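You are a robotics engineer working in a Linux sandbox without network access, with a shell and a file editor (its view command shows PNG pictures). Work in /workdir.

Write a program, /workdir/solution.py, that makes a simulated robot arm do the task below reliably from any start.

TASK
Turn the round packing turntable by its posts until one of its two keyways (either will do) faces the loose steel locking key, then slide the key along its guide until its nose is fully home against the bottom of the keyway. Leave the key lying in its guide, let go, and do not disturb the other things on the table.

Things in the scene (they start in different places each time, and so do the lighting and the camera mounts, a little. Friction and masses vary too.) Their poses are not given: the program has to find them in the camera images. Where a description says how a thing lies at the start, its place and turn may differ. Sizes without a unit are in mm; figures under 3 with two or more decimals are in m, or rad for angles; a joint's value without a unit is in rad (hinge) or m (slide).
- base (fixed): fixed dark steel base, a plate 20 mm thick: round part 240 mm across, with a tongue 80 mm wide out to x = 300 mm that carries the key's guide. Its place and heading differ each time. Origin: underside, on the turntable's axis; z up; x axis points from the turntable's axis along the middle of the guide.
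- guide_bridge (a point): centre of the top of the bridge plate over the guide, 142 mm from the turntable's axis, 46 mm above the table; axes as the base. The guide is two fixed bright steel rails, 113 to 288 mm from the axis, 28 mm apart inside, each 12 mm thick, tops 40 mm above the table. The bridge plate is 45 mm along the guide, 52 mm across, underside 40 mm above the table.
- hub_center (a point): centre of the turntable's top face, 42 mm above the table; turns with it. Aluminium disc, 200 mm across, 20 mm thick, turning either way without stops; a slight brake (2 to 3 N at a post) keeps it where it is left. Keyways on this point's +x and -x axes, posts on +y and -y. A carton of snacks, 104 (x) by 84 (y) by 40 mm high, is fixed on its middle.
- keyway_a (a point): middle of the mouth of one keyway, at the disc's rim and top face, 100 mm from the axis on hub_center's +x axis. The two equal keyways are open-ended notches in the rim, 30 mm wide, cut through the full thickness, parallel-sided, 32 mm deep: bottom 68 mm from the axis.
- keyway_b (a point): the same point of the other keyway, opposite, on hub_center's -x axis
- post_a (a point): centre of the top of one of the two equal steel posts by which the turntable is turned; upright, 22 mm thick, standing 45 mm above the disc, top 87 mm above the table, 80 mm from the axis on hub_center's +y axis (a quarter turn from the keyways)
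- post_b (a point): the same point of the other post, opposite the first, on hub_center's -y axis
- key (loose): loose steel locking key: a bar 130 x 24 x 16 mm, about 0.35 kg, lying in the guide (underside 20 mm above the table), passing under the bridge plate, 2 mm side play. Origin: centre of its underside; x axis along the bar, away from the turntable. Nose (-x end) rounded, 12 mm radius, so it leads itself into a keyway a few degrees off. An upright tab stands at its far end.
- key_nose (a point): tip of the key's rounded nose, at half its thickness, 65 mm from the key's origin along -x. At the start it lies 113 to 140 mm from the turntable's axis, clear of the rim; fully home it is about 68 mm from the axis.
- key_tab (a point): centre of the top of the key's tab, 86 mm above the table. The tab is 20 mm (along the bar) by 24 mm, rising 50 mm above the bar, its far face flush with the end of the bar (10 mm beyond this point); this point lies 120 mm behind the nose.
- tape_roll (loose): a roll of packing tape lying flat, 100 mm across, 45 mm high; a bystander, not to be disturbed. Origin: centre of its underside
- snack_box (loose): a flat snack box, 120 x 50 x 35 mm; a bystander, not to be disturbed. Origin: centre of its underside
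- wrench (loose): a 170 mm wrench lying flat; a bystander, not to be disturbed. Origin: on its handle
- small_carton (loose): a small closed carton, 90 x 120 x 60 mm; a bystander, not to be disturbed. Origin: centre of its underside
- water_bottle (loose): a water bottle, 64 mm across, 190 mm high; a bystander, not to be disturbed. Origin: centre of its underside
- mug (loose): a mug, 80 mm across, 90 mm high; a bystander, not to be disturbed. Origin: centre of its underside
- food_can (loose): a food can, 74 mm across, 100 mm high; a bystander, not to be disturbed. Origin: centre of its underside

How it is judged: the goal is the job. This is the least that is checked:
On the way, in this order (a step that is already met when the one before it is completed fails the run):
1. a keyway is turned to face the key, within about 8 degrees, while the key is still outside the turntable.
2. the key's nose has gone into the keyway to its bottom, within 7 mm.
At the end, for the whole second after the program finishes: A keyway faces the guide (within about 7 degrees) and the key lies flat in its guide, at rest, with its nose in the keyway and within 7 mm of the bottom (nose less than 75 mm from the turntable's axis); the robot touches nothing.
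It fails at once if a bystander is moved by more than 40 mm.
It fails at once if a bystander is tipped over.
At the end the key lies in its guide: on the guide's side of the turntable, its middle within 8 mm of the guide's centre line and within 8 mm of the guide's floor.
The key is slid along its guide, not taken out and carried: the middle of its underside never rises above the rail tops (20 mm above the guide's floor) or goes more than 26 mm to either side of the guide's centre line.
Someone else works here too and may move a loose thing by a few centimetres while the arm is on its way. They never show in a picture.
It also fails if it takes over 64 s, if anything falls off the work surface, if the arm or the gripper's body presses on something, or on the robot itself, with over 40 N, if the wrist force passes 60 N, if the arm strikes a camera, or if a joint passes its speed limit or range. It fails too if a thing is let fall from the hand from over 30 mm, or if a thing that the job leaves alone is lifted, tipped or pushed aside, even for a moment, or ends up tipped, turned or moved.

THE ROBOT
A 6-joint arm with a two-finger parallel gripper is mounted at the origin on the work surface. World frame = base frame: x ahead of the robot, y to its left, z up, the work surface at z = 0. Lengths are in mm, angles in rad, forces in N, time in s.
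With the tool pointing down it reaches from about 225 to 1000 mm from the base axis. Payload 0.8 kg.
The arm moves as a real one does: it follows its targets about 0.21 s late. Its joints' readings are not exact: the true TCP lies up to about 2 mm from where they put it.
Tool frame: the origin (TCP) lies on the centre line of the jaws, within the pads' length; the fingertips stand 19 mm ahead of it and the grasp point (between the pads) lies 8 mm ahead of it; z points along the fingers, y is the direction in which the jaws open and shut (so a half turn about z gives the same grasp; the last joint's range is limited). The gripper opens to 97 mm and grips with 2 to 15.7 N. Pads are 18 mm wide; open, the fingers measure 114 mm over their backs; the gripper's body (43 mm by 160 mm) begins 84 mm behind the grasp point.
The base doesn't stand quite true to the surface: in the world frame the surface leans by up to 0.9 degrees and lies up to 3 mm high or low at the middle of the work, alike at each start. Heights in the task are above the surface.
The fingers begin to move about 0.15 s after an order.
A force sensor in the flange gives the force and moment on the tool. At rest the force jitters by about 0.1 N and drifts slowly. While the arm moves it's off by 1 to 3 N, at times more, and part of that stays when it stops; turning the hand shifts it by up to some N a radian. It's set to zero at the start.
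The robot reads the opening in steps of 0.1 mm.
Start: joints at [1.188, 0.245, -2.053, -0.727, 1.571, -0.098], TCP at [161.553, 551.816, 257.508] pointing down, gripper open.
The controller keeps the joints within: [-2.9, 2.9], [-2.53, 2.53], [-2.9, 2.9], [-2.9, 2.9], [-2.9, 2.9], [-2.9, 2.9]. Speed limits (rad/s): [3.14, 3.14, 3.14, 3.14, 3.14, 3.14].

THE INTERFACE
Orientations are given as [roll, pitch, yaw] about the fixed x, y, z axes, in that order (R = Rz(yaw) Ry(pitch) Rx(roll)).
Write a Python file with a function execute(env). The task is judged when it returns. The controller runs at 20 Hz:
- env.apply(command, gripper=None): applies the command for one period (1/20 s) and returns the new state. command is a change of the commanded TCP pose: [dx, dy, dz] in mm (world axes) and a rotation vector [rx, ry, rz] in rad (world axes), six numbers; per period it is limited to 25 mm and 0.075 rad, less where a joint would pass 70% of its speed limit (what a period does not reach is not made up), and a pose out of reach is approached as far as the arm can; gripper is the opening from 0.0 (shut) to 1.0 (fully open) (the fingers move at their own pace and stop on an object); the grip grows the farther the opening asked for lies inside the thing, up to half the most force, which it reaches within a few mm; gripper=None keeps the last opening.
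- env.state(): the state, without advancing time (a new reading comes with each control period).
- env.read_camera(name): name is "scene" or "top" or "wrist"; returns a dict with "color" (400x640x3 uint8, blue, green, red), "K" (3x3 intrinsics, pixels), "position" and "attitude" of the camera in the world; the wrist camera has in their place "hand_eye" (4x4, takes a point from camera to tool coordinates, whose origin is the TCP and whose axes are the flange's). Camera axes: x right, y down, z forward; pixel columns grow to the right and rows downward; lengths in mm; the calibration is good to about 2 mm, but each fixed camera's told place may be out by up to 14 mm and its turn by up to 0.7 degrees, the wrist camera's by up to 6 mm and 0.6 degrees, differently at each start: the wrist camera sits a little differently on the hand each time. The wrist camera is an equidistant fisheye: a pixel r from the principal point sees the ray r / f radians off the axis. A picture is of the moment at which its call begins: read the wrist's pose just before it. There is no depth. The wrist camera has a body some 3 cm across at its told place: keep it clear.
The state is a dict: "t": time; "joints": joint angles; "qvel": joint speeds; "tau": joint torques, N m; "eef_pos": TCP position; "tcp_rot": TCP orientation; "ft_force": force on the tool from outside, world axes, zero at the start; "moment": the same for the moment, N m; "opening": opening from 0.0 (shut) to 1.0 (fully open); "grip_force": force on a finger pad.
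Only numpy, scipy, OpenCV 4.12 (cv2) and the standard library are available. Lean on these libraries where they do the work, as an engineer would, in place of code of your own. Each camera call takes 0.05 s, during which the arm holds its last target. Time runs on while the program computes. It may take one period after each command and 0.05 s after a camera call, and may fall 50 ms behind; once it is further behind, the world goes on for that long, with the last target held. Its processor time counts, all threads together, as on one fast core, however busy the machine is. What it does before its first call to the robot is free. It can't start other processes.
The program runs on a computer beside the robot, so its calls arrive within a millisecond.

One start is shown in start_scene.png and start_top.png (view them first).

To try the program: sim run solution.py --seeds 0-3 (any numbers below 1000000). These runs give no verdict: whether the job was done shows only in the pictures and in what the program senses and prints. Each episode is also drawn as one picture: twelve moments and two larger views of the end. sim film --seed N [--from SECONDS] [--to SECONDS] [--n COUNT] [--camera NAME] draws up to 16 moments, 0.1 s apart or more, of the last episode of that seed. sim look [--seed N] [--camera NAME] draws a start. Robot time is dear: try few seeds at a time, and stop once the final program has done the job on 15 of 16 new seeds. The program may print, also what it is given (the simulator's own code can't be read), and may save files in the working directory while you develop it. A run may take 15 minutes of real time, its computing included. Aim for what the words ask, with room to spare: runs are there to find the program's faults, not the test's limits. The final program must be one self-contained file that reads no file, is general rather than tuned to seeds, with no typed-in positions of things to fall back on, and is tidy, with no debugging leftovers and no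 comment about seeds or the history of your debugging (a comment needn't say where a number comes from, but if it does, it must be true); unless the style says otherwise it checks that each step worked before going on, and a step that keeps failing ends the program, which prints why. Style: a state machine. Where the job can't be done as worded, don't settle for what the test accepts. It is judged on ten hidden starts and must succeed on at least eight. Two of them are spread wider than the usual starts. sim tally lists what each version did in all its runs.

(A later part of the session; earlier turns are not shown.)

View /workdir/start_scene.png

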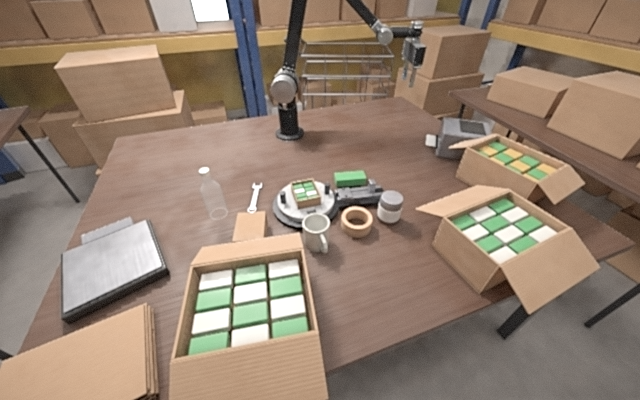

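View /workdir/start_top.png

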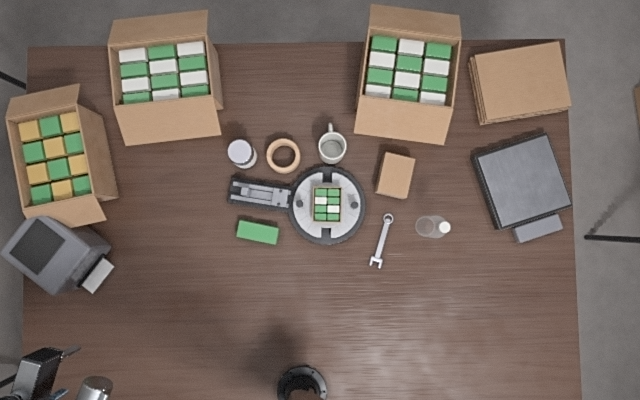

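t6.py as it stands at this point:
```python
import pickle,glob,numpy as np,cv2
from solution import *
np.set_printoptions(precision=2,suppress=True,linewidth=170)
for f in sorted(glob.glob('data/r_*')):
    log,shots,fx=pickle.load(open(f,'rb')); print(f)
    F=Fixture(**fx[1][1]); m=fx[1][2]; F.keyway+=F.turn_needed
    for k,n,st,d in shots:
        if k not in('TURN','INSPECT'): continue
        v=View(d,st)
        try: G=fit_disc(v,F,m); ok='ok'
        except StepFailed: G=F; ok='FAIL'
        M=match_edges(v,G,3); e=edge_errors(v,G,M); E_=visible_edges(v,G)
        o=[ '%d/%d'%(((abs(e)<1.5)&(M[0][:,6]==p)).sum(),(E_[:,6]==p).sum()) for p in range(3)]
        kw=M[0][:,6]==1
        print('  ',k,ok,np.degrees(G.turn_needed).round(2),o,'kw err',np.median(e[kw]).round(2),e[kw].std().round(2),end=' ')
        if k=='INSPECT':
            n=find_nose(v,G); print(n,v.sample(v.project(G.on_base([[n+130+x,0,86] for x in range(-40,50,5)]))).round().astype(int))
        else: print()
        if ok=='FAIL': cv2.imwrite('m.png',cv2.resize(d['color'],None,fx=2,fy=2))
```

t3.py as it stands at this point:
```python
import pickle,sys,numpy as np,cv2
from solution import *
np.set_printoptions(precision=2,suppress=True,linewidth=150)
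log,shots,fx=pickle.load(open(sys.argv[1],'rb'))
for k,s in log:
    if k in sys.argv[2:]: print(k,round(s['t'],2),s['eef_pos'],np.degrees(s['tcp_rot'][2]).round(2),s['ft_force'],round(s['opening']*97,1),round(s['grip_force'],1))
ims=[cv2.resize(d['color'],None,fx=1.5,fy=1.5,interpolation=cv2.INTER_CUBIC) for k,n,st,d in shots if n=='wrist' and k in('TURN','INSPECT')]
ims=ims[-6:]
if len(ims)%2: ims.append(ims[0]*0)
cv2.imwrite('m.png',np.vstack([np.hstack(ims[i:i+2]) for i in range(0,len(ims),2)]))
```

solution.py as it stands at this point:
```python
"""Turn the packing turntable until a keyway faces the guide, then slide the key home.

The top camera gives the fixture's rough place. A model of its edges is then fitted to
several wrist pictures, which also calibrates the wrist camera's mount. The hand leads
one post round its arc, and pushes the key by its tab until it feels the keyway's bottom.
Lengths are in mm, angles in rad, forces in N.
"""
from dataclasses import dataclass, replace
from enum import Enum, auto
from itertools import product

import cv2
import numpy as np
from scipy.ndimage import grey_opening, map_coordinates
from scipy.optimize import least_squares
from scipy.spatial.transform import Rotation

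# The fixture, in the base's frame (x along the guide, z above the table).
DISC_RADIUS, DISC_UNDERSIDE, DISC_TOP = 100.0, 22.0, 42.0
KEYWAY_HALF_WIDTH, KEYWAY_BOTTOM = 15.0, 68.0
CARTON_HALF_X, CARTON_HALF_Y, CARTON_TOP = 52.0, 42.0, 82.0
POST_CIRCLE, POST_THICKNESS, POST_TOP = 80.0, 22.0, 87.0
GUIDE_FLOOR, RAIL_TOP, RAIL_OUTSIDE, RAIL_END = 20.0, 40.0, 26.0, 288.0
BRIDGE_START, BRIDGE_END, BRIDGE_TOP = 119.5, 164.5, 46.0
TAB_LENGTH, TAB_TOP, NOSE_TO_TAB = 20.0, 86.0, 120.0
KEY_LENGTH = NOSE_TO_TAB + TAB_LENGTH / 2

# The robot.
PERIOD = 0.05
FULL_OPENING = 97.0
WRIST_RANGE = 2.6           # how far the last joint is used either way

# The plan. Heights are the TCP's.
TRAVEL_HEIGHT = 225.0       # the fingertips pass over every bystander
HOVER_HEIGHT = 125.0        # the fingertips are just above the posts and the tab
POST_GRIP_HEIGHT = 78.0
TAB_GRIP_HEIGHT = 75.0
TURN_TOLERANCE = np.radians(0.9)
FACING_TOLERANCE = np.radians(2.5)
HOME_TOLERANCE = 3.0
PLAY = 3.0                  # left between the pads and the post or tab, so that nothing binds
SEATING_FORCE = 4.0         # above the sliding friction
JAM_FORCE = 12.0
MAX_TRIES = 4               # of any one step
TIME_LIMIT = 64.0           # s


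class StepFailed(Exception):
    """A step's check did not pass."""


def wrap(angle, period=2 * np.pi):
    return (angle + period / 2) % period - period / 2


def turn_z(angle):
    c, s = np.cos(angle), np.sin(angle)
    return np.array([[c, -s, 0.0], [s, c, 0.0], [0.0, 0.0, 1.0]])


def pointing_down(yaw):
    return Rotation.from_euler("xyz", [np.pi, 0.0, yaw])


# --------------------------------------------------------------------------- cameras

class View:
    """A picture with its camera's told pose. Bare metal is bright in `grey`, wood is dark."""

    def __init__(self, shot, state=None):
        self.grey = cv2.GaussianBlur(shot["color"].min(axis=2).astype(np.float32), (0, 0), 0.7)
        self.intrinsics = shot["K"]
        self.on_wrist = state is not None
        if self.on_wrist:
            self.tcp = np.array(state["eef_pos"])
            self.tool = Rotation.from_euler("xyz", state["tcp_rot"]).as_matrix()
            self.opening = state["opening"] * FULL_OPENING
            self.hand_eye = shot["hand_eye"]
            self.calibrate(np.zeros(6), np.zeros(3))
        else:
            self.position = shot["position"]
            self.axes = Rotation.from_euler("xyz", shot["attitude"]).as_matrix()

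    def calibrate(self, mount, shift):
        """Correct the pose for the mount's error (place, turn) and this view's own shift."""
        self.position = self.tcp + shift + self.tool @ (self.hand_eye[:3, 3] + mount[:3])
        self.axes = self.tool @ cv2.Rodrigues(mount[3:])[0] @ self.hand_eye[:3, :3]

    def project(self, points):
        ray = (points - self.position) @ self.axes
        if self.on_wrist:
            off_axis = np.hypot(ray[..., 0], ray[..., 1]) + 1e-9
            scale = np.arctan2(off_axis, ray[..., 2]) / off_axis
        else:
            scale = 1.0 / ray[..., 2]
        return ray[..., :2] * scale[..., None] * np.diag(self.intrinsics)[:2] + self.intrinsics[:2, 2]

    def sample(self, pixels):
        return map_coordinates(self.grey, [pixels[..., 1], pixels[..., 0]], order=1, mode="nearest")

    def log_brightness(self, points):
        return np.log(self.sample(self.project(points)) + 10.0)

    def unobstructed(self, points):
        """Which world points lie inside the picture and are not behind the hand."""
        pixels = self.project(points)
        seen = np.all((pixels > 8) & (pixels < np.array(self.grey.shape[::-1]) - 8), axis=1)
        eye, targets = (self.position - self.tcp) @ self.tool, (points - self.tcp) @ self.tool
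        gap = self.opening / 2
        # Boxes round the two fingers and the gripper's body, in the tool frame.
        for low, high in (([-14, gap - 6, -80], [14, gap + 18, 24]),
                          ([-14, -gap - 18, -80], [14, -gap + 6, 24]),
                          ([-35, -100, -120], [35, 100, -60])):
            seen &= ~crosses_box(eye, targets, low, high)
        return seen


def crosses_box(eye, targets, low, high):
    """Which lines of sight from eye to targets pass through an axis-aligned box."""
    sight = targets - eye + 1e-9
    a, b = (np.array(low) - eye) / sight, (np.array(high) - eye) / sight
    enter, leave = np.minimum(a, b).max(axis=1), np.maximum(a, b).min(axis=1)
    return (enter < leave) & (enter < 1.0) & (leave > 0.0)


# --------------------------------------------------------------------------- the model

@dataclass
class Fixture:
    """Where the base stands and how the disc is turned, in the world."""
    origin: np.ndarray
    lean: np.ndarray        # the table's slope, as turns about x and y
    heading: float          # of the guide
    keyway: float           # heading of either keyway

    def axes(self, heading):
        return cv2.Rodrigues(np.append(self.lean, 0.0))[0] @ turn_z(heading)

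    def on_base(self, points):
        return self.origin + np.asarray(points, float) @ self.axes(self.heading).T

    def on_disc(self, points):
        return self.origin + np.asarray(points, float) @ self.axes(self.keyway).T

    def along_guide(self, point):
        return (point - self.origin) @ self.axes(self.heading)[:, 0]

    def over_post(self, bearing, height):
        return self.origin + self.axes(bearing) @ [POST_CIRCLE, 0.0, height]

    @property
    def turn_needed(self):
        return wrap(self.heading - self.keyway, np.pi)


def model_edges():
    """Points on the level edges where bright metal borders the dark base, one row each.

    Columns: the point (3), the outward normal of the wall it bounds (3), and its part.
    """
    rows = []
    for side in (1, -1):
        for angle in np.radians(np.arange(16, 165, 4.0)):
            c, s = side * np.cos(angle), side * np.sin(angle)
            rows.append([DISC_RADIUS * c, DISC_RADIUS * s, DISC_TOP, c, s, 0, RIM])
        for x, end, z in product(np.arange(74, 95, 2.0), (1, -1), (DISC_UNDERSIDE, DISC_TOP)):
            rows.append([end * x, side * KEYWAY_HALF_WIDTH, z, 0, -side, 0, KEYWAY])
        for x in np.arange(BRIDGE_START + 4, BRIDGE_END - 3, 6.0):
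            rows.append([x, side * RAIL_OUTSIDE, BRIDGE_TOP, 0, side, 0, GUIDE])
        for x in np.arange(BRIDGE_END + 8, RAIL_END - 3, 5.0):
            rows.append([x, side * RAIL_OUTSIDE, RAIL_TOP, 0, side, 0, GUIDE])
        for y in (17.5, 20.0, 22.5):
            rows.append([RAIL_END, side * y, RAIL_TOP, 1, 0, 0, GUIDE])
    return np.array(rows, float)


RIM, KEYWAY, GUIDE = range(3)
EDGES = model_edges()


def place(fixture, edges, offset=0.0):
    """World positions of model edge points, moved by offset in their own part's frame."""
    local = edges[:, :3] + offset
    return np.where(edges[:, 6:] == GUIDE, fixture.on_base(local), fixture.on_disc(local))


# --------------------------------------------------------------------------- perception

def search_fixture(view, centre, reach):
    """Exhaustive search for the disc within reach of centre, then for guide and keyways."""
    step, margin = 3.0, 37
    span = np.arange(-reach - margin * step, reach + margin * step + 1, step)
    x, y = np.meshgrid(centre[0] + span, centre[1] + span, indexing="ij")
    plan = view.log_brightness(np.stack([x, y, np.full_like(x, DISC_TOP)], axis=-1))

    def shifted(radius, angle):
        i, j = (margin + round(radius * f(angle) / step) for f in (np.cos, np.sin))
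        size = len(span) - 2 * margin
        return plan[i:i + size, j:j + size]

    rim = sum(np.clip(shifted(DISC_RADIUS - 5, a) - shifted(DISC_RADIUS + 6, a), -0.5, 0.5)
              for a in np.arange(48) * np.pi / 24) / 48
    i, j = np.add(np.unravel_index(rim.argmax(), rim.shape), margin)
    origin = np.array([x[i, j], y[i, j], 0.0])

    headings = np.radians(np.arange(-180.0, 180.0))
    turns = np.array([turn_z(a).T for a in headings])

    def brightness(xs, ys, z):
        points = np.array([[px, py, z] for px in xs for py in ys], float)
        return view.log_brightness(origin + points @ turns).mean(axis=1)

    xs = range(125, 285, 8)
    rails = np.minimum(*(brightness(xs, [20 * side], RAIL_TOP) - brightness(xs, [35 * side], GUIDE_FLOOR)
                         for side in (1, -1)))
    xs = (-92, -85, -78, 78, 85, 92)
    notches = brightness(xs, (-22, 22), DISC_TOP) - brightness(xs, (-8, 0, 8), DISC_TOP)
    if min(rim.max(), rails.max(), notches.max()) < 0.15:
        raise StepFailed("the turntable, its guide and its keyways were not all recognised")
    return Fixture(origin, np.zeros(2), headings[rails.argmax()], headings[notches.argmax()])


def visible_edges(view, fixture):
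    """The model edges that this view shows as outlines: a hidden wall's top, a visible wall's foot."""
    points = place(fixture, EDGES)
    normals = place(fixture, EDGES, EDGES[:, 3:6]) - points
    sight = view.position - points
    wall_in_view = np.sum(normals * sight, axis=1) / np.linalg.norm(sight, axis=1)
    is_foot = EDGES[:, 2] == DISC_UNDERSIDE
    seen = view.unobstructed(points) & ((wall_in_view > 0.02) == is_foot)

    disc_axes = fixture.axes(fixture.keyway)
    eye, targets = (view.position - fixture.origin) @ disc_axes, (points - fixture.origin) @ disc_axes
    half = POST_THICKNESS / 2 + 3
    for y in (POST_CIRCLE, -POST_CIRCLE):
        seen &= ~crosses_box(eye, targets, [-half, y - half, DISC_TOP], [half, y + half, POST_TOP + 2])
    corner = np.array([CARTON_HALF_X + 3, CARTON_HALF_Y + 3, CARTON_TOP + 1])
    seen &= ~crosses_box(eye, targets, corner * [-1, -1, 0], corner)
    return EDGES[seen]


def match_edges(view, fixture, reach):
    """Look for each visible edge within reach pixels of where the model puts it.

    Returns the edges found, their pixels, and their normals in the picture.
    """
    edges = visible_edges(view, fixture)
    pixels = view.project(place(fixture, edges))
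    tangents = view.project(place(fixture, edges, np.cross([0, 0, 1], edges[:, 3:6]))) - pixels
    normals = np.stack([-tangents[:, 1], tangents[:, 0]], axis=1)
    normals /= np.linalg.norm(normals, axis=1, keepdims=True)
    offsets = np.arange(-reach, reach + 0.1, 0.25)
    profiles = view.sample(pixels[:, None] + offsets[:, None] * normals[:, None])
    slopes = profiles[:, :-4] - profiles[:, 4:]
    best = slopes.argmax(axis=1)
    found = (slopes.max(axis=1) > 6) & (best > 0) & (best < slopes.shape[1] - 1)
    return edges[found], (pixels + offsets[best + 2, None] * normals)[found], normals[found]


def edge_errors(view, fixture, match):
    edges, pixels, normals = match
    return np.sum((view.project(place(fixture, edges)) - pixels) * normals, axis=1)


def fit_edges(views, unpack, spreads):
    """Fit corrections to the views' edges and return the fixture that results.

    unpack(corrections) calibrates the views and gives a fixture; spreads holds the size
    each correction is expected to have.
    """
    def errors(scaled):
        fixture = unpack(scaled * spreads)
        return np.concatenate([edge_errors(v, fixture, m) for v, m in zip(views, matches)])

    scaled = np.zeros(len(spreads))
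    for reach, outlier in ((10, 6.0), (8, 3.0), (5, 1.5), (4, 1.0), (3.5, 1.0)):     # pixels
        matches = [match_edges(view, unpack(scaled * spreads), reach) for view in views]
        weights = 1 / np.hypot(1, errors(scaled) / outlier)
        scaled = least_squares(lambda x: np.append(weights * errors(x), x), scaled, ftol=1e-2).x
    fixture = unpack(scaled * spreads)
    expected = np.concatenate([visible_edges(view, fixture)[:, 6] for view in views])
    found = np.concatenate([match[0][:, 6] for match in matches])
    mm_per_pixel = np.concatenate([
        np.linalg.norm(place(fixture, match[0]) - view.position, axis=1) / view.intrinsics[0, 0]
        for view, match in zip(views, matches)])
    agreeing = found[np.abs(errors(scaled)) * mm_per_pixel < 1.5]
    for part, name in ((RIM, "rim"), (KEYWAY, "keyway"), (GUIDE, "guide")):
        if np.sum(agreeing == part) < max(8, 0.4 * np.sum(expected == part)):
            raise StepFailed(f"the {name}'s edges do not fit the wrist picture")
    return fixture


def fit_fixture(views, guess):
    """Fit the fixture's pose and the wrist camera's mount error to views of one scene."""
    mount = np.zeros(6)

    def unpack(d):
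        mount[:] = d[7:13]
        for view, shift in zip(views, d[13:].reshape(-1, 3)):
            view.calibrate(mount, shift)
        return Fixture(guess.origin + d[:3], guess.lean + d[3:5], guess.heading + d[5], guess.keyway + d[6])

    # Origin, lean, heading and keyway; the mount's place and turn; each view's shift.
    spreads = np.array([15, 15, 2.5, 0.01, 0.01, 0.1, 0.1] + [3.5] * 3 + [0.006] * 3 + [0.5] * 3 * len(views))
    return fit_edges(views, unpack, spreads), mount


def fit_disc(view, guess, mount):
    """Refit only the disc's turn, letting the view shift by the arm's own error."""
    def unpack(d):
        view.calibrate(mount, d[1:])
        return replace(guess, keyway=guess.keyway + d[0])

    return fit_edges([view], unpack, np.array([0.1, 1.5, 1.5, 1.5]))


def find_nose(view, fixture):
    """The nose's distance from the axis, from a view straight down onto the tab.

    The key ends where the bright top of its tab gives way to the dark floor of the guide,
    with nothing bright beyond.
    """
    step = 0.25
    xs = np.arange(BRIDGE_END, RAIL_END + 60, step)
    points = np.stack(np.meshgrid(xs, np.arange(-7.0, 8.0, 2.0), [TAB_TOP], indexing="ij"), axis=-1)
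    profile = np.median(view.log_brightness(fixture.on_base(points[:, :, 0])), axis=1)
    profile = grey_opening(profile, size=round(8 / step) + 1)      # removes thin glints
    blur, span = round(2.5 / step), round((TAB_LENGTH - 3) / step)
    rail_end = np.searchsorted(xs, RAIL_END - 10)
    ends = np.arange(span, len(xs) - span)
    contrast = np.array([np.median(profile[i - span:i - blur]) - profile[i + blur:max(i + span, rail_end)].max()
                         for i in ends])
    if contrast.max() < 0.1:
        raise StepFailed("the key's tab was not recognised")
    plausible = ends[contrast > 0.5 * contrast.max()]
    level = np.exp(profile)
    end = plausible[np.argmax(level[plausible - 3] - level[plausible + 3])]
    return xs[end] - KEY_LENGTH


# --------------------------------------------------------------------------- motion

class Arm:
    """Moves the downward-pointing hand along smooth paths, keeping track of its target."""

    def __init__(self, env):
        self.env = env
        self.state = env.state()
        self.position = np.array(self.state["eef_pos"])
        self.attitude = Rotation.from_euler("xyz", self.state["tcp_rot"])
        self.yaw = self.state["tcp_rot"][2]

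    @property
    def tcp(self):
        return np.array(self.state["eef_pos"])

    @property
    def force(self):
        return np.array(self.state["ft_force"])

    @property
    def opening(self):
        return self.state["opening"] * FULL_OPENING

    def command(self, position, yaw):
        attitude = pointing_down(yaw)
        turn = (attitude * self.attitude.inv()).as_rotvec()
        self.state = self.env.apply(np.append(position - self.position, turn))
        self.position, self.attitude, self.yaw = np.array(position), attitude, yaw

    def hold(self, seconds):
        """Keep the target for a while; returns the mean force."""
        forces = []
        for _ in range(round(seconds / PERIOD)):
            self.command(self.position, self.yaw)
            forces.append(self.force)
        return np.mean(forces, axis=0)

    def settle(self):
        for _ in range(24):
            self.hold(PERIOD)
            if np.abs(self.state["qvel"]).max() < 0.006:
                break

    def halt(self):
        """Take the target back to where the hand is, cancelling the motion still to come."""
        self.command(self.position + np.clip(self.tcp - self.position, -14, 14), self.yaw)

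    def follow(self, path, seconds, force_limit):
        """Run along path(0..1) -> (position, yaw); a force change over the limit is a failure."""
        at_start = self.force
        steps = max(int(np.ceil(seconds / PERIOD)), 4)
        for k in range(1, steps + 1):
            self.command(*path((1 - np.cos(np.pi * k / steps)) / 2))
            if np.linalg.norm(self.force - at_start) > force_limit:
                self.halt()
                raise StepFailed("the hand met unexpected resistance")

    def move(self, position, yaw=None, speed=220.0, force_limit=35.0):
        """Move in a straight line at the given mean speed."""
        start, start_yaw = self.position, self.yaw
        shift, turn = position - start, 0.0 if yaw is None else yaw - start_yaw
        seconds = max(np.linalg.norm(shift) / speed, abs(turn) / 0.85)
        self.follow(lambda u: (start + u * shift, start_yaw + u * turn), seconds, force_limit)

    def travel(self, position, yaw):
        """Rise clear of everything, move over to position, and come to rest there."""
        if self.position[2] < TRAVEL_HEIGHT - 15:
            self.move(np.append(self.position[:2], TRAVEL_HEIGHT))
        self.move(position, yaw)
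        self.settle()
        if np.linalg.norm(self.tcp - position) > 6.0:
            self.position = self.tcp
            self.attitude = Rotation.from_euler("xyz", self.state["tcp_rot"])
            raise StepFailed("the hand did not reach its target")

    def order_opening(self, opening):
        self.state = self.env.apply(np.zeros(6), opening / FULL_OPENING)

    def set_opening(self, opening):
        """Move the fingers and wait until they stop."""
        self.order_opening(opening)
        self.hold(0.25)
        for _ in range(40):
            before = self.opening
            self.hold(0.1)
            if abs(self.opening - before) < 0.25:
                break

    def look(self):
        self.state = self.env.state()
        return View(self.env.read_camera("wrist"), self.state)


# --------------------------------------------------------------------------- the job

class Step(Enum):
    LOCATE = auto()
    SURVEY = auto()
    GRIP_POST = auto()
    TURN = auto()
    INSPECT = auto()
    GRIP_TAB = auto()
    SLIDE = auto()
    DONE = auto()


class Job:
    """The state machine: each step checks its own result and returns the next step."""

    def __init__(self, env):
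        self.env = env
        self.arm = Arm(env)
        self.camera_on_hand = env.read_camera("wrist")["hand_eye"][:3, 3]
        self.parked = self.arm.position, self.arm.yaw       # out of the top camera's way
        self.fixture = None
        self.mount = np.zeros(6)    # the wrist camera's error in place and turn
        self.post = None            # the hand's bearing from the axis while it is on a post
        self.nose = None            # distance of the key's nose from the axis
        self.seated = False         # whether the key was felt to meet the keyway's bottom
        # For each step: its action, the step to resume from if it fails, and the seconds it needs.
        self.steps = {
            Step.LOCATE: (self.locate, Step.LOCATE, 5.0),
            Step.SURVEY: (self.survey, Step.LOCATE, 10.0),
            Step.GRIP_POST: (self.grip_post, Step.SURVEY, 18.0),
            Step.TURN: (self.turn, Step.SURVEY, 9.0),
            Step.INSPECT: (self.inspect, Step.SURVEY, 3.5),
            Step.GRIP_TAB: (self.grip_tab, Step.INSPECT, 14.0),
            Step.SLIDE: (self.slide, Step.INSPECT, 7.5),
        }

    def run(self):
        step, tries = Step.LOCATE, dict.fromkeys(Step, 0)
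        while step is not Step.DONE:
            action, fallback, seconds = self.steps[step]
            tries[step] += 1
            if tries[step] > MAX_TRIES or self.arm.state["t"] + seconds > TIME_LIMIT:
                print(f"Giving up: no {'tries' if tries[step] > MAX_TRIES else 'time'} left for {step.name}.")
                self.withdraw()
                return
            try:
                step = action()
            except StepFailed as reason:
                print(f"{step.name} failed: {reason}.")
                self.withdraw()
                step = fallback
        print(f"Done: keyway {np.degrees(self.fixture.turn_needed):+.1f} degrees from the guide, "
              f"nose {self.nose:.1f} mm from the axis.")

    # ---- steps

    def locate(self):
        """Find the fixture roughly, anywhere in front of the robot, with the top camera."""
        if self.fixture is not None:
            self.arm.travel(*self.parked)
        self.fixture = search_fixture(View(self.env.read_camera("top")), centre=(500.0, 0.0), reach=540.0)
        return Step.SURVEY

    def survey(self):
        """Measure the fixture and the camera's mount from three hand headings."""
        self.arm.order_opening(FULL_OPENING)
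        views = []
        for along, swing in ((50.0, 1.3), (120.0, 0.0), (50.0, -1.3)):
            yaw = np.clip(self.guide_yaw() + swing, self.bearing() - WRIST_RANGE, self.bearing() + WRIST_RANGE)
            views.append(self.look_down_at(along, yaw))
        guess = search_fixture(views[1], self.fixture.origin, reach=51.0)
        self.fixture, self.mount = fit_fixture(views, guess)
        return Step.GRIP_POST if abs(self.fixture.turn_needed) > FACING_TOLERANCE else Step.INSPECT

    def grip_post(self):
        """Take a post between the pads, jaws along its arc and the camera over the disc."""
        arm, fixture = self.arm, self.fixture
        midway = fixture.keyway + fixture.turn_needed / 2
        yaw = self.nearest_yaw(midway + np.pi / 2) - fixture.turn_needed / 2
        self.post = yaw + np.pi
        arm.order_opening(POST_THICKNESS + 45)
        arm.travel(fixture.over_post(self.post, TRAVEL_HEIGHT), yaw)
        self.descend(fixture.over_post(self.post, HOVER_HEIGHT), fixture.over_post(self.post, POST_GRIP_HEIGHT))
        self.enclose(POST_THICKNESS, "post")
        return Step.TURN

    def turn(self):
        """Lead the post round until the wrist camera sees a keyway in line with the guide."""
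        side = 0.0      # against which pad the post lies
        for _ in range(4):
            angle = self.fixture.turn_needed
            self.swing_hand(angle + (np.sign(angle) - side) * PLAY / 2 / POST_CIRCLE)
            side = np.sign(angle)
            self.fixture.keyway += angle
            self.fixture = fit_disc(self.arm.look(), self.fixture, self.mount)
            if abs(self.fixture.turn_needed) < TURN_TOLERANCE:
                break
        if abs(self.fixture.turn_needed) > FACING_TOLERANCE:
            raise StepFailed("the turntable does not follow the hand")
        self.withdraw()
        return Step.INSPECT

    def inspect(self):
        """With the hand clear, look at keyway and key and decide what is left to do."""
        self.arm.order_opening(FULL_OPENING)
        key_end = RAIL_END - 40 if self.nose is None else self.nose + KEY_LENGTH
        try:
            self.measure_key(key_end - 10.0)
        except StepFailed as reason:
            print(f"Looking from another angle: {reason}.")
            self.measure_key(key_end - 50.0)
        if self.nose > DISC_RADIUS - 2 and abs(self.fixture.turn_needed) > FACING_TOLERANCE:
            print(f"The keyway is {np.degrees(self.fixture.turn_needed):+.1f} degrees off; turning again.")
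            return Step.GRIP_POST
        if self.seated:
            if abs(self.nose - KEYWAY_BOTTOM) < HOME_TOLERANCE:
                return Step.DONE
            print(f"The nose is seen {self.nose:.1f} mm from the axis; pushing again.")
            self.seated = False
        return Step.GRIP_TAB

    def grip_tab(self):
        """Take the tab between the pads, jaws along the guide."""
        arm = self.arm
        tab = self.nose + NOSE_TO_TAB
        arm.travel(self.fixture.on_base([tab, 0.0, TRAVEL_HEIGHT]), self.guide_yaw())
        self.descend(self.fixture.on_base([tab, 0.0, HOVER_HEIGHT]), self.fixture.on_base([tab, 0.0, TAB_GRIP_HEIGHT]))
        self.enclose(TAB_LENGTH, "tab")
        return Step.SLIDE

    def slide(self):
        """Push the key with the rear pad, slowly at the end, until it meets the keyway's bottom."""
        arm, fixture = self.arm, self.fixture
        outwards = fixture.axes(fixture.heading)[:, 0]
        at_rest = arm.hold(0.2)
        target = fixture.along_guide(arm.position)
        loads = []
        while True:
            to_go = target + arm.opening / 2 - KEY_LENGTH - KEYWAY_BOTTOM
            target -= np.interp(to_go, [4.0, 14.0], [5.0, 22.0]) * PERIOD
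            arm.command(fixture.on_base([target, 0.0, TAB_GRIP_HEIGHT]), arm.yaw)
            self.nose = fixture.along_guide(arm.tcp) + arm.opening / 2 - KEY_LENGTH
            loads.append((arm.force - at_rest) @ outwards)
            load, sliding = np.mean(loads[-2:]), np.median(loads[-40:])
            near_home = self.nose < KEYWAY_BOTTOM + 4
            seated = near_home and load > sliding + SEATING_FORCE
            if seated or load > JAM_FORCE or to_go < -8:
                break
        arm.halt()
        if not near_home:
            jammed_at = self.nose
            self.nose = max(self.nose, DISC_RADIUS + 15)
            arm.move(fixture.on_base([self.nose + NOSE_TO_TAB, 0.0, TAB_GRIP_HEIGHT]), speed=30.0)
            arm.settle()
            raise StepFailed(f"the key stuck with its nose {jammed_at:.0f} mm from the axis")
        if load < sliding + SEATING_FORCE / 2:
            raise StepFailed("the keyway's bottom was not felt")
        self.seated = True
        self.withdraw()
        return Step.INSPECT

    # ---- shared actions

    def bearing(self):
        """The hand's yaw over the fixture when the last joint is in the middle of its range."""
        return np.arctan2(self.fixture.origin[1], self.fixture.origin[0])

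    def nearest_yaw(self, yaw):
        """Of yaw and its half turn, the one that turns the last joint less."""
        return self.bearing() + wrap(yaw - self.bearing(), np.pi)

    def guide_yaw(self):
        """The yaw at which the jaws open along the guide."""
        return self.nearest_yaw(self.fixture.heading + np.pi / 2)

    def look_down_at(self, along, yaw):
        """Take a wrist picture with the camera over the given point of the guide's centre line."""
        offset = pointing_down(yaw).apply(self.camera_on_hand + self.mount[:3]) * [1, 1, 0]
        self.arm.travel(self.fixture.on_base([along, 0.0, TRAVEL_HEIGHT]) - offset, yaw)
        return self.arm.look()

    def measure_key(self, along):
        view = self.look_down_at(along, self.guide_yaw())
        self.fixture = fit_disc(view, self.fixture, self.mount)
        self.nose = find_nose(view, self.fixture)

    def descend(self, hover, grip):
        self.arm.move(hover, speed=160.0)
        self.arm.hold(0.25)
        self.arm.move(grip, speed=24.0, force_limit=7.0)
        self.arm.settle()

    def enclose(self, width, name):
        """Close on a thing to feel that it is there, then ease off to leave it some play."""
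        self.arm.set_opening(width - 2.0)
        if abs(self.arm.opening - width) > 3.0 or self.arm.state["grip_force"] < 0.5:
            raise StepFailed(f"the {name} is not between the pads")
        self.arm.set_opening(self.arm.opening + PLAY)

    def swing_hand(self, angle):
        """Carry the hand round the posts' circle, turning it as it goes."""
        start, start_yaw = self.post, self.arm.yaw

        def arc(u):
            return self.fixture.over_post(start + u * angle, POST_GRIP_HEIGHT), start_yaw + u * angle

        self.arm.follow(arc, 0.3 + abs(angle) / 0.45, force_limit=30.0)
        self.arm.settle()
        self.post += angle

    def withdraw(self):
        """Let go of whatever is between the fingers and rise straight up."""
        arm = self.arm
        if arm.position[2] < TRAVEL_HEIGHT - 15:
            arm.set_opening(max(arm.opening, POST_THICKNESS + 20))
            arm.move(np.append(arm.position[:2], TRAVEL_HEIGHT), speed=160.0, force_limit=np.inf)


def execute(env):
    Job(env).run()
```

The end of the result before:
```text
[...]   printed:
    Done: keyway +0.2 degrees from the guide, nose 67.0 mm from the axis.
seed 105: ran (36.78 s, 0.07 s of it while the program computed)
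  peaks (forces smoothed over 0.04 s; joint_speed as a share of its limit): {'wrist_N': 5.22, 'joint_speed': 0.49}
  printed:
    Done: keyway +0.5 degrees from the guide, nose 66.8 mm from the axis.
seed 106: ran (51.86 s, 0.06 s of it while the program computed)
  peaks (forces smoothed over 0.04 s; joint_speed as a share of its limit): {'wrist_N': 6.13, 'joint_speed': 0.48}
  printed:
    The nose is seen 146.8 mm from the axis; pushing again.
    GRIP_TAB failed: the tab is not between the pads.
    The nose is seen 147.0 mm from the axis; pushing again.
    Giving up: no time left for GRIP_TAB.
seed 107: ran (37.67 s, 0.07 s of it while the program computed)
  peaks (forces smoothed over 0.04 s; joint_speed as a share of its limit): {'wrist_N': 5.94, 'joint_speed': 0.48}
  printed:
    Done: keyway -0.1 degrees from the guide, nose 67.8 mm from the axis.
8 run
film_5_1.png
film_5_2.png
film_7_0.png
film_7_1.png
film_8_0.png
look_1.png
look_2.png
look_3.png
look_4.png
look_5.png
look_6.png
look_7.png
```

```bash
cd /workdir; mkdir -p old; mv data/r_* old/; (cat solution.py dbg_tail.py; echo STOP=33) > dbg.py; sim run dbg.py --seeds 106;  python3 t6.py; python3 t3.py data/r_*.pkl; ls pics | grep _106
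```

View /workdir/m.png

```text
seed 106: ran (42.27 s, 0.07 s of it while the program computed)
  peaks (forces smoothed over 0.04 s; joint_speed as a share of its limit): {'wrist_N': 5.89, 'joint_speed': 0.48}
  printed:
    LOCATE t=0.1 need 33.00 nose None open 97.0 grip 0.0
    SURVEY t=8.8 need 33.25 nose None open 97.0 grip 0.0 [ 533.78 -136.16    1.05] [-0.96  0.01] 89.9 [-0.02  0.83  2.05] [-0.12 -0.1  -0.11]
    GRIP_POST t=14.6 need 33.25 nose None open 24.9 grip 0.0
    TURN t=18.7 need 0.09 nose None open 42.0 grip 0.0
    INSPECT t=20.5 need 0.54 nose 115.2 open 97.0 grip 0.0
    GRIP_TAB t=26.0 need 0.54 nose 115.2 open 23.2 grip 0.0
    SLIDE t=31.6 need 0.54 nose 67.8 open 42.0 grip 0.0
    The nose is seen 146.8 mm from the axis; pushing again.
    INSPECT t=32.8 need 0.30 nose 146.8 open 97.0 grip 0.0
    GRIP_TAB failed: the tab is not between the pads.
    INSPECT t=40.9 need 0.14 nose 67.0 open 97.0 grip 0.0
    Done: keyway +0.1 degrees from the guide, nose 67.0 mm from the axis.
seed 106 drawn, picture: /workdir/pics/film_27_106.png
1 run
data/r_534_-136.pkl
   TURN ok 0.09 ['36/36', '14/28', '55/58'] kw err 1.0 0.61 
   INSPECT ok 0.54 ['26/26', '22/22', '65/66'] kw err 0.0 0.27 115.25 [178 147 137 131 127 214 217 221 179 117 119 122 126 135 138 147 151 100]
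   INSPECT ok 0.3 ['40/40', '22/22', '66/66'] kw err 0.5 0.26 146.75 [147 151 155 159 164 168 173 180 152 110 111 110 106 108 110 110 110 106]
   INSPECT ok 0.14 ['22/22', '22/22', '66/66'] kw err 0.25 0.27 67.0 [187 183 169 142 136 199 201 203 157 107 111  93 104 110 111 112 114 116]
film_26_106.png
film_27_106.png
```

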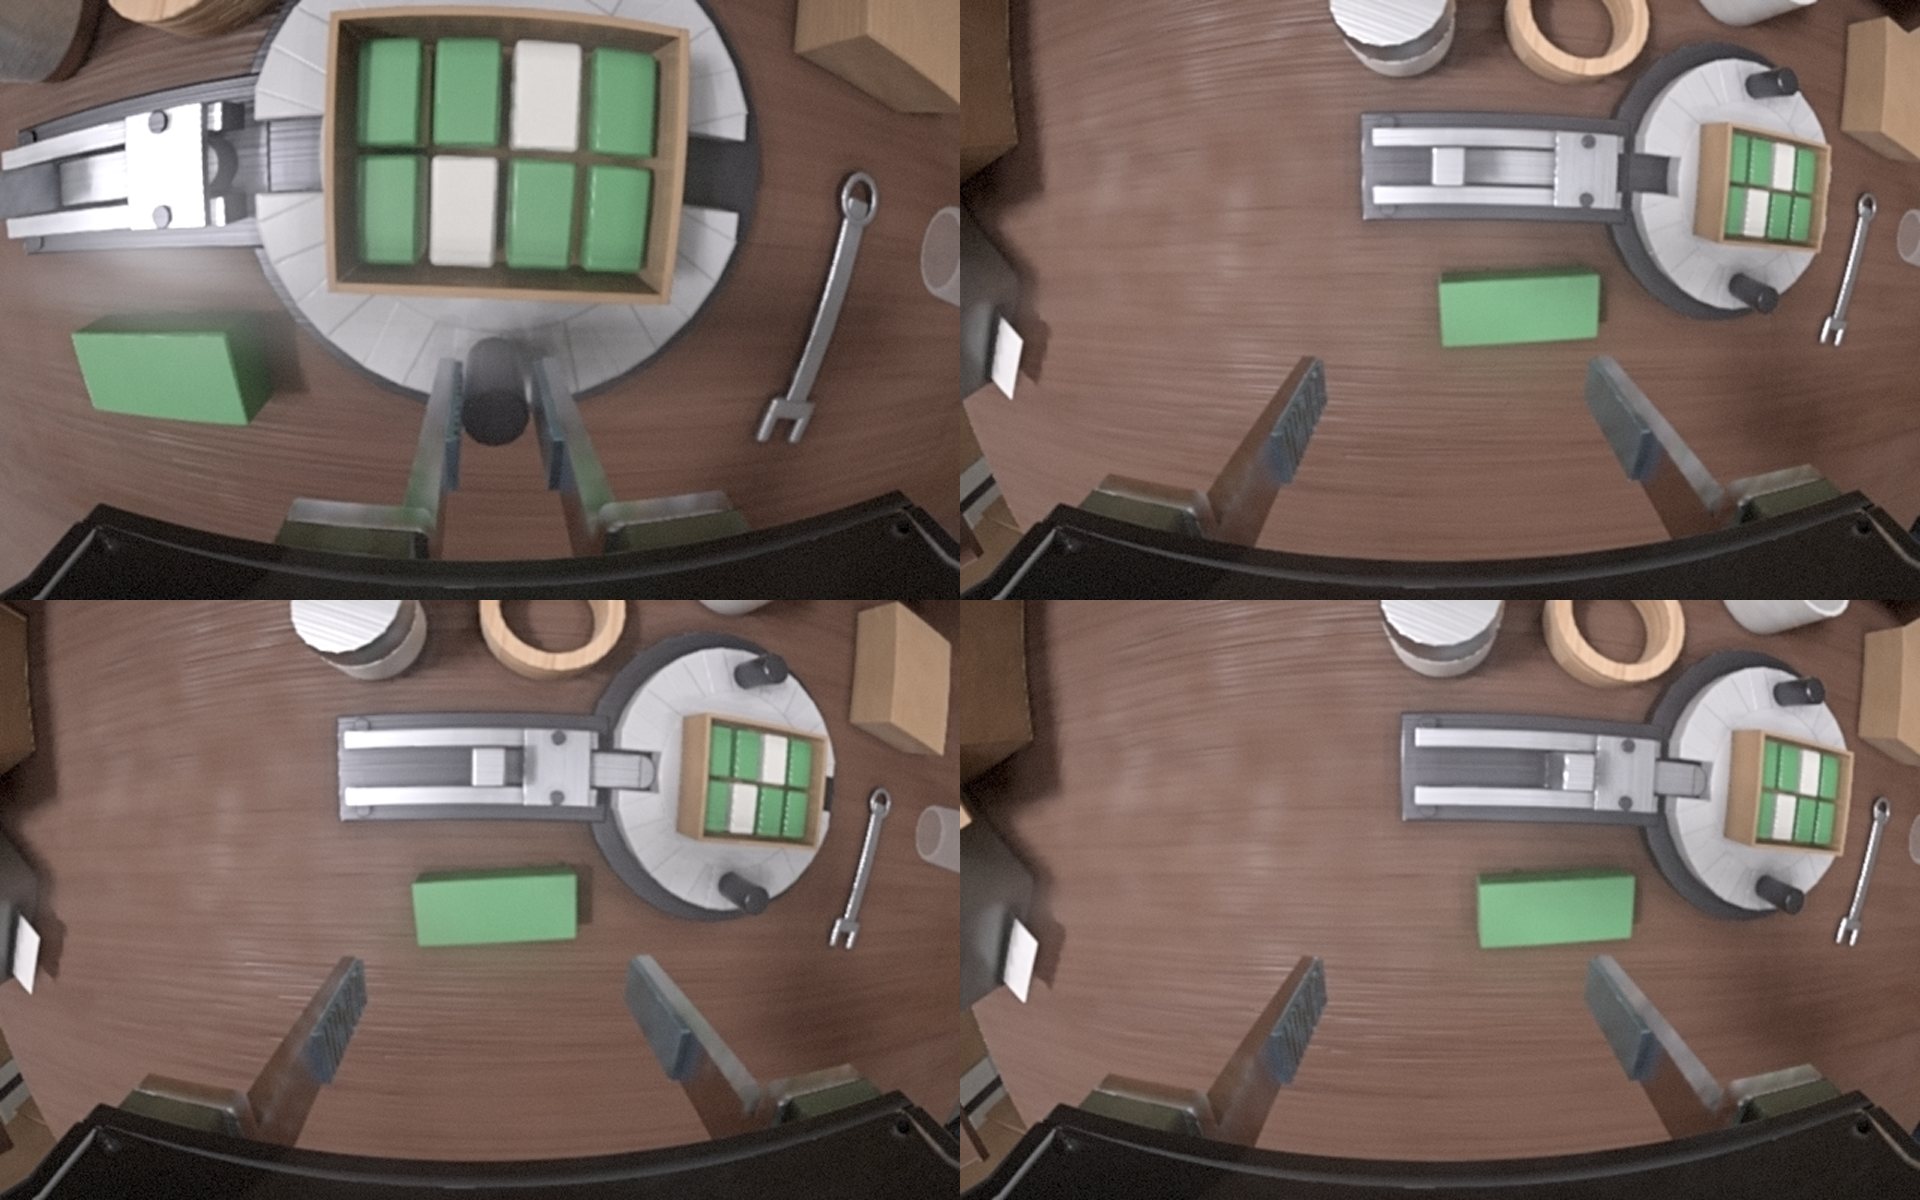

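```bash
cd /workdir; python3 - <<'E'
s=open('solution.py').read()
a=s.index("def find_nose"); b=s.index("# --------------------------------------------------------------------------- motion")
s=s[:a]+'''def key_end_scores(view, fixture):
    """Places along the guide, and how much each looks like the key's far end from above.

    There the tab's top, as bright as the rails, gives way sharply to the darker floor of
    the guide, with nothing bright beyond. Sheen is discounted by comparing with the rails.
    """
    step = 0.25
    xs = np.arange(BRIDGE_END, BASE_END + 60, step)
    eye_x, _, eye_z = (view.position - fixture.origin) @ fixture.axes(fixture.heading)

    def behind(z):
        """Where the lines of sight through xs, at the height of the tab's top, reach height z."""
        return eye_x + (xs - eye_x) * (eye_z - z) / (eye_z - TAB_TOP)

    def strip(along, ys, z):
        points = np.stack(np.broadcast_arrays(along[:, None], np.array(ys, float), z), axis=-1)
        return np.median(view.log_brightness(fixture.on_base(points)), axis=1)

    middle = strip(xs, range(-7, 8, 2), TAB_TOP)
    rails = strip(np.minimum(behind(RAIL_TOP), RAIL_END - 5), (-22, -20, -18, 18, 20, 22), RAIL_TOP)
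    profile = middle - gaussian_filter1d(rails, 10 / step, mode="nearest")
    broad = grey_opening(profile, size=round(8 / step) + 1)         # without thin glints
    blur, span = round(2.5 / step), round((TAB_LENGTH - 3) / step)
    past_base_end = behind(GUIDE_FLOOR) - BASE_END
    base_end = np.searchsorted(past_base_end, 0.0)
    ends = np.arange(span, len(xs) - span)
    contrast = np.array([np.median(broad[i - span:i - blur]) - broad[i + blur:max(i + span, base_end)].max()
                         for i in ends])
    level = np.exp(profile)
    drop = level[ends - blur // 2] - level[ends + blur // 2]
    return xs[ends], drop * (contrast > 0.05) * (np.abs(past_base_end[ends]) > 4.0)


def find_nose(view, fixture):
    """The distance of the key's nose from the axis."""
    places, scores = key_end_scores(view, fixture)
    if scores.max() < 0.12:
        raise StepFailed("the key's tab was not recognised")
    return places[scores.argmax()] - KEY_LENGTH


'''+s[b:]
s=s.replace("import grey_opening","import gaussian_filter1d, grey_opening")
s=s.replace("GUIDE_FLOOR, RAIL_TOP, RAIL_OUTSIDE, RAIL_END = 20.0, 40.0, 26.0, 288.0","GUIDE_FLOOR, BASE_END = 20.0, 300.0\nRAIL_TOP, RAIL_OUTSIDE, RAIL_END = 40.0, 26.0, 288.0")
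open('solution.py','w').write(s)
E
cat > t7.py <<'E'
import pickle,glob,numpy as np,cv2
from solution import *
def rep(v,G,tag):
    x,s=key_end_scores(v,G); i=s.argmax(); o=s[abs(x-x[i])>5]
    print(tag,'nose %.1f score %.2f next %.2f'%(x[i]-130,s[i],o.max()))
for f in sorted(glob.glob('data/r_*')+glob.glob('old/r_*')):
    log,shots,fx=pickle.load(open(f,'rb')); print(f)
    F=Fixture(**fx[1][1]); m=fx[1][2]
    S=[s for s in shots if s[0]=='SURVEY'][1]; v=View(S[3],S[2]); rep(v,fit_disc(v,F,m),'   survey ')
    F.keyway+=F.turn_needed
    for k,n,st,d in shots:
        if k!='INSPECT': continue
        v=View(d,st)
        try: G=fit_disc(v,F,m)
        except StepFailed: G=F
        rep(v,G,'   inspect')
E
python3 t7.py
```

```text
data/r_534_-136.pkl
   survey  nose 115.2 score 0.16 next 0.12
   inspect nose 115.2 score 0.50 next 0.01
   inspect nose 66.5 score 0.56 next 0.04
   inspect nose 66.8 score 0.52 next 0.09
old/r_508_-142.pkl
   survey  nose 121.5 score 0.45 next 0.01
   inspect nose 121.8 score 0.55 next 0.01
   inspect nose 66.8 score 0.58 next 0.00
old/r_529_-145.pkl
   survey  nose 128.0 score 0.47 next 0.00
   inspect nose 129.5 score 0.62 next -0.00
   inspect nose 113.2 score 0.56 next 0.01
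   inspect nose 112.8 score 0.61 next 0.00
   inspect nose 67.5 score 0.58 next 0.01
old/r_531_-12.pkl
   survey  nose 132.8 score 0.19 next 0.02
   inspect nose 132.0 score 0.73 next -0.00
   inspect nose 67.8 score 0.75 next 0.02
old/r_551_56.pkl
   survey  nose 121.5 score 0.50 next 0.03
   inspect nose 122.8 score 0.68 next 0.00
   inspect nose 122.5 score 0.50 next 0.39
   inspect nose 67.5 score 0.59 next 0.00
old/r_571_67.pkl
   survey  nose 130.5 score 0.07 next 0.02
   inspect nose 136.0 score 0.52 next -0.00
   inspect nose 67.8 score 0.54 next 0.02
old/r_580_-39.pkl
   survey  nose 122.0 score 0.41 next 0.02
   inspect nose 124.0 score 0.43 next 0.01
   inspect nose 67.5 score 0.44 next 0.04
old/r_626_-43.pkl
   survey  nose 121.5 score 0.37 next 0.07
   inspect nose 122.5 score 0.65 next 0.00
   inspect nose 67.5 score 0.61 next 0.05
```

```bash
cd /workdir; sim run solution.py --seeds 200-207 | grep -v -e drawn -e printed
```

```text
seed 200: ran (34.88 s, 0.07 s of it while the program computed)
  peaks (forces smoothed over 0.04 s; joint_speed as a share of its limit): {'wrist_N': 5.47, 'joint_speed': 0.49}
    Done: keyway +0.2 degrees from the guide, nose 67.2 mm from the axis.
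seed 201: ran (35.88 s, 0.08 s of it while the program computed)
  peaks (forces smoothed over 0.04 s; joint_speed as a share of its limit): {'wrist_N': 5.92, 'joint_speed': 0.49}
    Done: keyway -1.2 degrees from the guide, nose 66.5 mm from the axis.
seed 202: ran (37.68 s, 0.07 s of it while the program computed)
  peaks (forces smoothed over 0.04 s; joint_speed as a share of its limit): {'wrist_N': 7.16, 'joint_speed': 0.47}
    Done: keyway +0.5 degrees from the guide, nose 67.5 mm from the axis.
seed 203: ran (40.18 s, 0.07 s of it while the program computed)
  peaks (forces smoothed over 0.04 s; joint_speed as a share of its limit): {'wrist_N': 5.64, 'joint_speed': 0.49}
    Done: keyway -1.0 degrees from the guide, nose 67.8 mm from the axis.
seed 204: ran (34.65 s, 0.05 s of it while the program computed)
  peaks (forces smoothed over 0.04 s; joint_speed as a share of its limit): {'wrist_N': 5.7, 'joint_speed': 0.48}
    Done: keyway +0.4 degrees from the guide, nose 67.0 mm from the axis.
seed 205: ran (37.13 s, 0.08 s of it while the program computed)
  peaks (forces smoothed over 0.04 s; joint_speed as a share of its limit): {'wrist_N': 5.67, 'joint_speed': 0.49}
    Done: keyway +0.5 degrees from the guide, nose 67.8 mm from the axis.
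seed 206: ran (34.23 s, 0.07 s of it while the program computed)
  peaks (forces smoothed over 0.04 s; joint_speed as a share of its limit): {'wrist_N': 6.0, 'joint_speed': 0.48}
    Done: keyway +0.3 degrees from the guide, nose 67.2 mm from the axis.
seed 207: ran (34.68 s, 0.07 s of it while the program computed)
  peaks (forces smoothed over 0.04 s; joint_speed as a share of its limit): {'wrist_N': 5.84, 'joint_speed': 0.5}
    Done: keyway -0.4 degrees from the guide, nose 67.5 mm from the axis.
8 run
```

```bash
cd /workdir; sim run solution.py --seeds 208-215 | grep -v -e drawn -e printed; python3 - <<'E'
import cv2,glob,numpy as np
T=[]
for s in range(200,216):
    im=cv2.imread(glob.glob('pics/film_*_%d.png'%s)[0])
    t=np.hstack([im[745:945,230:560],im[790:990,740:1070]]); cv2.putText(t,str(s),(4,16),0,.6,(0,255,255),2); T.append(t)
cv2.imwrite('m.png',np.vstack([np.hstack(T[i:i+2]) for i in range(0,16,2)]))
E
sim tally
```

View /workdir/m.png

```text
seed 208: ran (35.17 s, 0.07 s of it while the program computed)
  peaks (forces smoothed over 0.04 s; joint_speed as a share of its limit): {'wrist_N': 5.77, 'joint_speed': 0.5}
    Done: keyway -1.0 degrees from the guide, nose 67.0 mm from the axis.
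seed 209: ran (36.33 s, 0.13 s of it while the program computed)
  peaks (forces smoothed over 0.04 s; joint_speed as a share of its limit): {'wrist_N': 5.67, 'joint_speed': 0.5}
    Done: keyway +0.3 degrees from the guide, nose 67.8 mm from the axis.
seed 210: ran (35.45 s, 0.05 s of it while the program computed)
  peaks (forces smoothed over 0.04 s; joint_speed as a share of its limit): {'wrist_N': 5.94, 'joint_speed': 0.47}
    Done: keyway +0.4 degrees from the guide, nose 66.8 mm from the axis.
seed 211: ran (37.59 s, 0.14 s of it while the program computed)
  peaks (forces smoothed over 0.04 s; joint_speed as a share of its limit): {'wrist_N': 5.74, 'joint_speed': 0.49}
    Done: keyway +0.6 degrees from the guide, nose 67.2 mm from the axis.
seed 212: ran (36.16 s, 0.06 s of it while the program computed)
  peaks (forces smoothed over 0.04 s; joint_speed as a share of its limit): {'wrist_N': 6.16, 'joint_speed': 0.49}
    Done: keyway +0.8 degrees from the guide, nose 66.8 mm from the axis.
seed 213: ran (38.67 s, 0.12 s of it while the program computed)
  peaks (forces smoothed over 0.04 s; joint_speed as a share of its limit): {'wrist_N': 6.1, 'joint_speed': 0.48}
    Done: keyway +0.3 degrees from the guide, nose 67.0 mm from the axis.
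seed 214: ran (38.77 s, 0.12 s of it while the program computed)
  peaks (forces smoothed over 0.04 s; joint_speed as a share of its limit): {'wrist_N': 6.72, 'joint_speed': 0.47}
    Done: keyway +0.0 degrees from the guide, nose 67.2 mm from the axis.
seed 215: ran (34.98 s, 0.07 s of it while the program computed)
  peaks (forces smoothed over 0.04 s; joint_speed as a share of its limit): {'wrist_N': 5.59, 'joint_speed': 0.47}
    Done: keyway +0.1 degrees from the guide, nose 67.0 mm from the axis.
8 run
version 1, probe.py: 2 runs, on seeds 0-1; peak wrist force 0 N, highest fall 0 mm, largest shift of a thing to be left alone 0 mm
version 2, probe.py: 3 runs, on seeds 0-2; peak wrist force 1 N, highest fall 0 mm, largest shift of a thing to be left alone 0 mm
version 3, dbg.py: 2 runs, on seeds 0-1; peak wrist force 19 N, highest fall 0 mm, largest shift of a thing to be left alone 0 mm
version 4, dbg.py: 1 runs, on seeds 0; peak wrist force 19 N, highest fall 0 mm, largest shift of a thing to be left alone 0 mm
version 5, dbg.py: 2 runs, on seeds 0-1; peak wrist force 6 N, highest fall 0 mm, largest shift of a thing to be left alone 0 mm
version 6, dbg.py: 6 runs, on seeds 2-7; peak wrist force 6 N, highest fall 0 mm, largest shift of a thing to be left alone 0 mm
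version 7, dbg.py: 1 runs, on seeds 8; peak wrist force 35 N, highest fall 0 mm, largest shift of a thing to be left alone 0 mm
version 8, dbg.py: 1 runs, on seeds 6; peak wrist force 15 N, highest fall 0 mm, largest shift of a thing to be left alone 0 mm
version 9, solution.py: 8 runs, on seeds 100-107; peak wrist force 8 N, highest fall 0 mm, largest shift of a thing to be left alone 0 mm
version 10, dbg.py: 1 runs, on seeds 106; peak wrist force 6 N, highest fall 0 mm, largest shift of a thing to be left alone 0 mm
version 11, solution.py as it stands: 16 runs, on seeds 200-215; peak wrist force 7 N, highest fall 0 mm, largest shift of a thing to be left alone 0 mm
```

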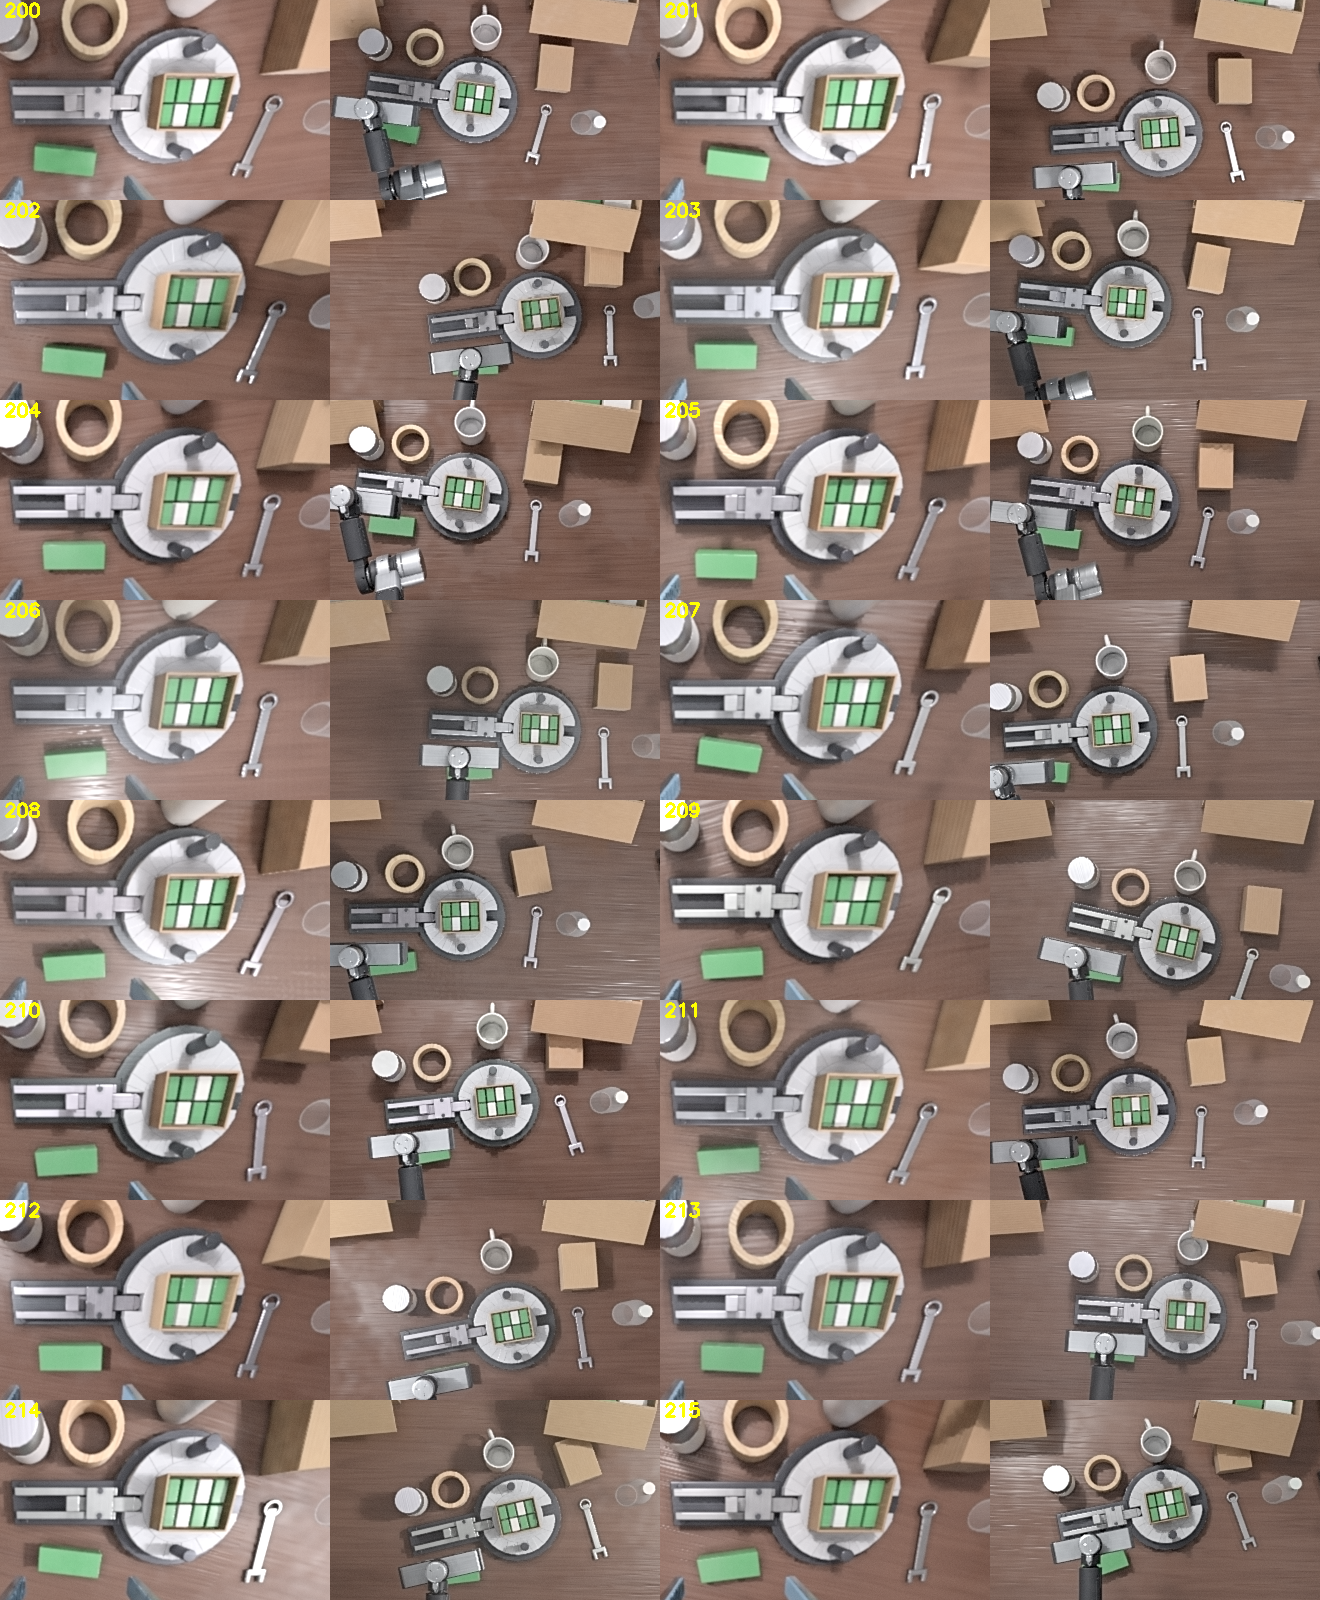

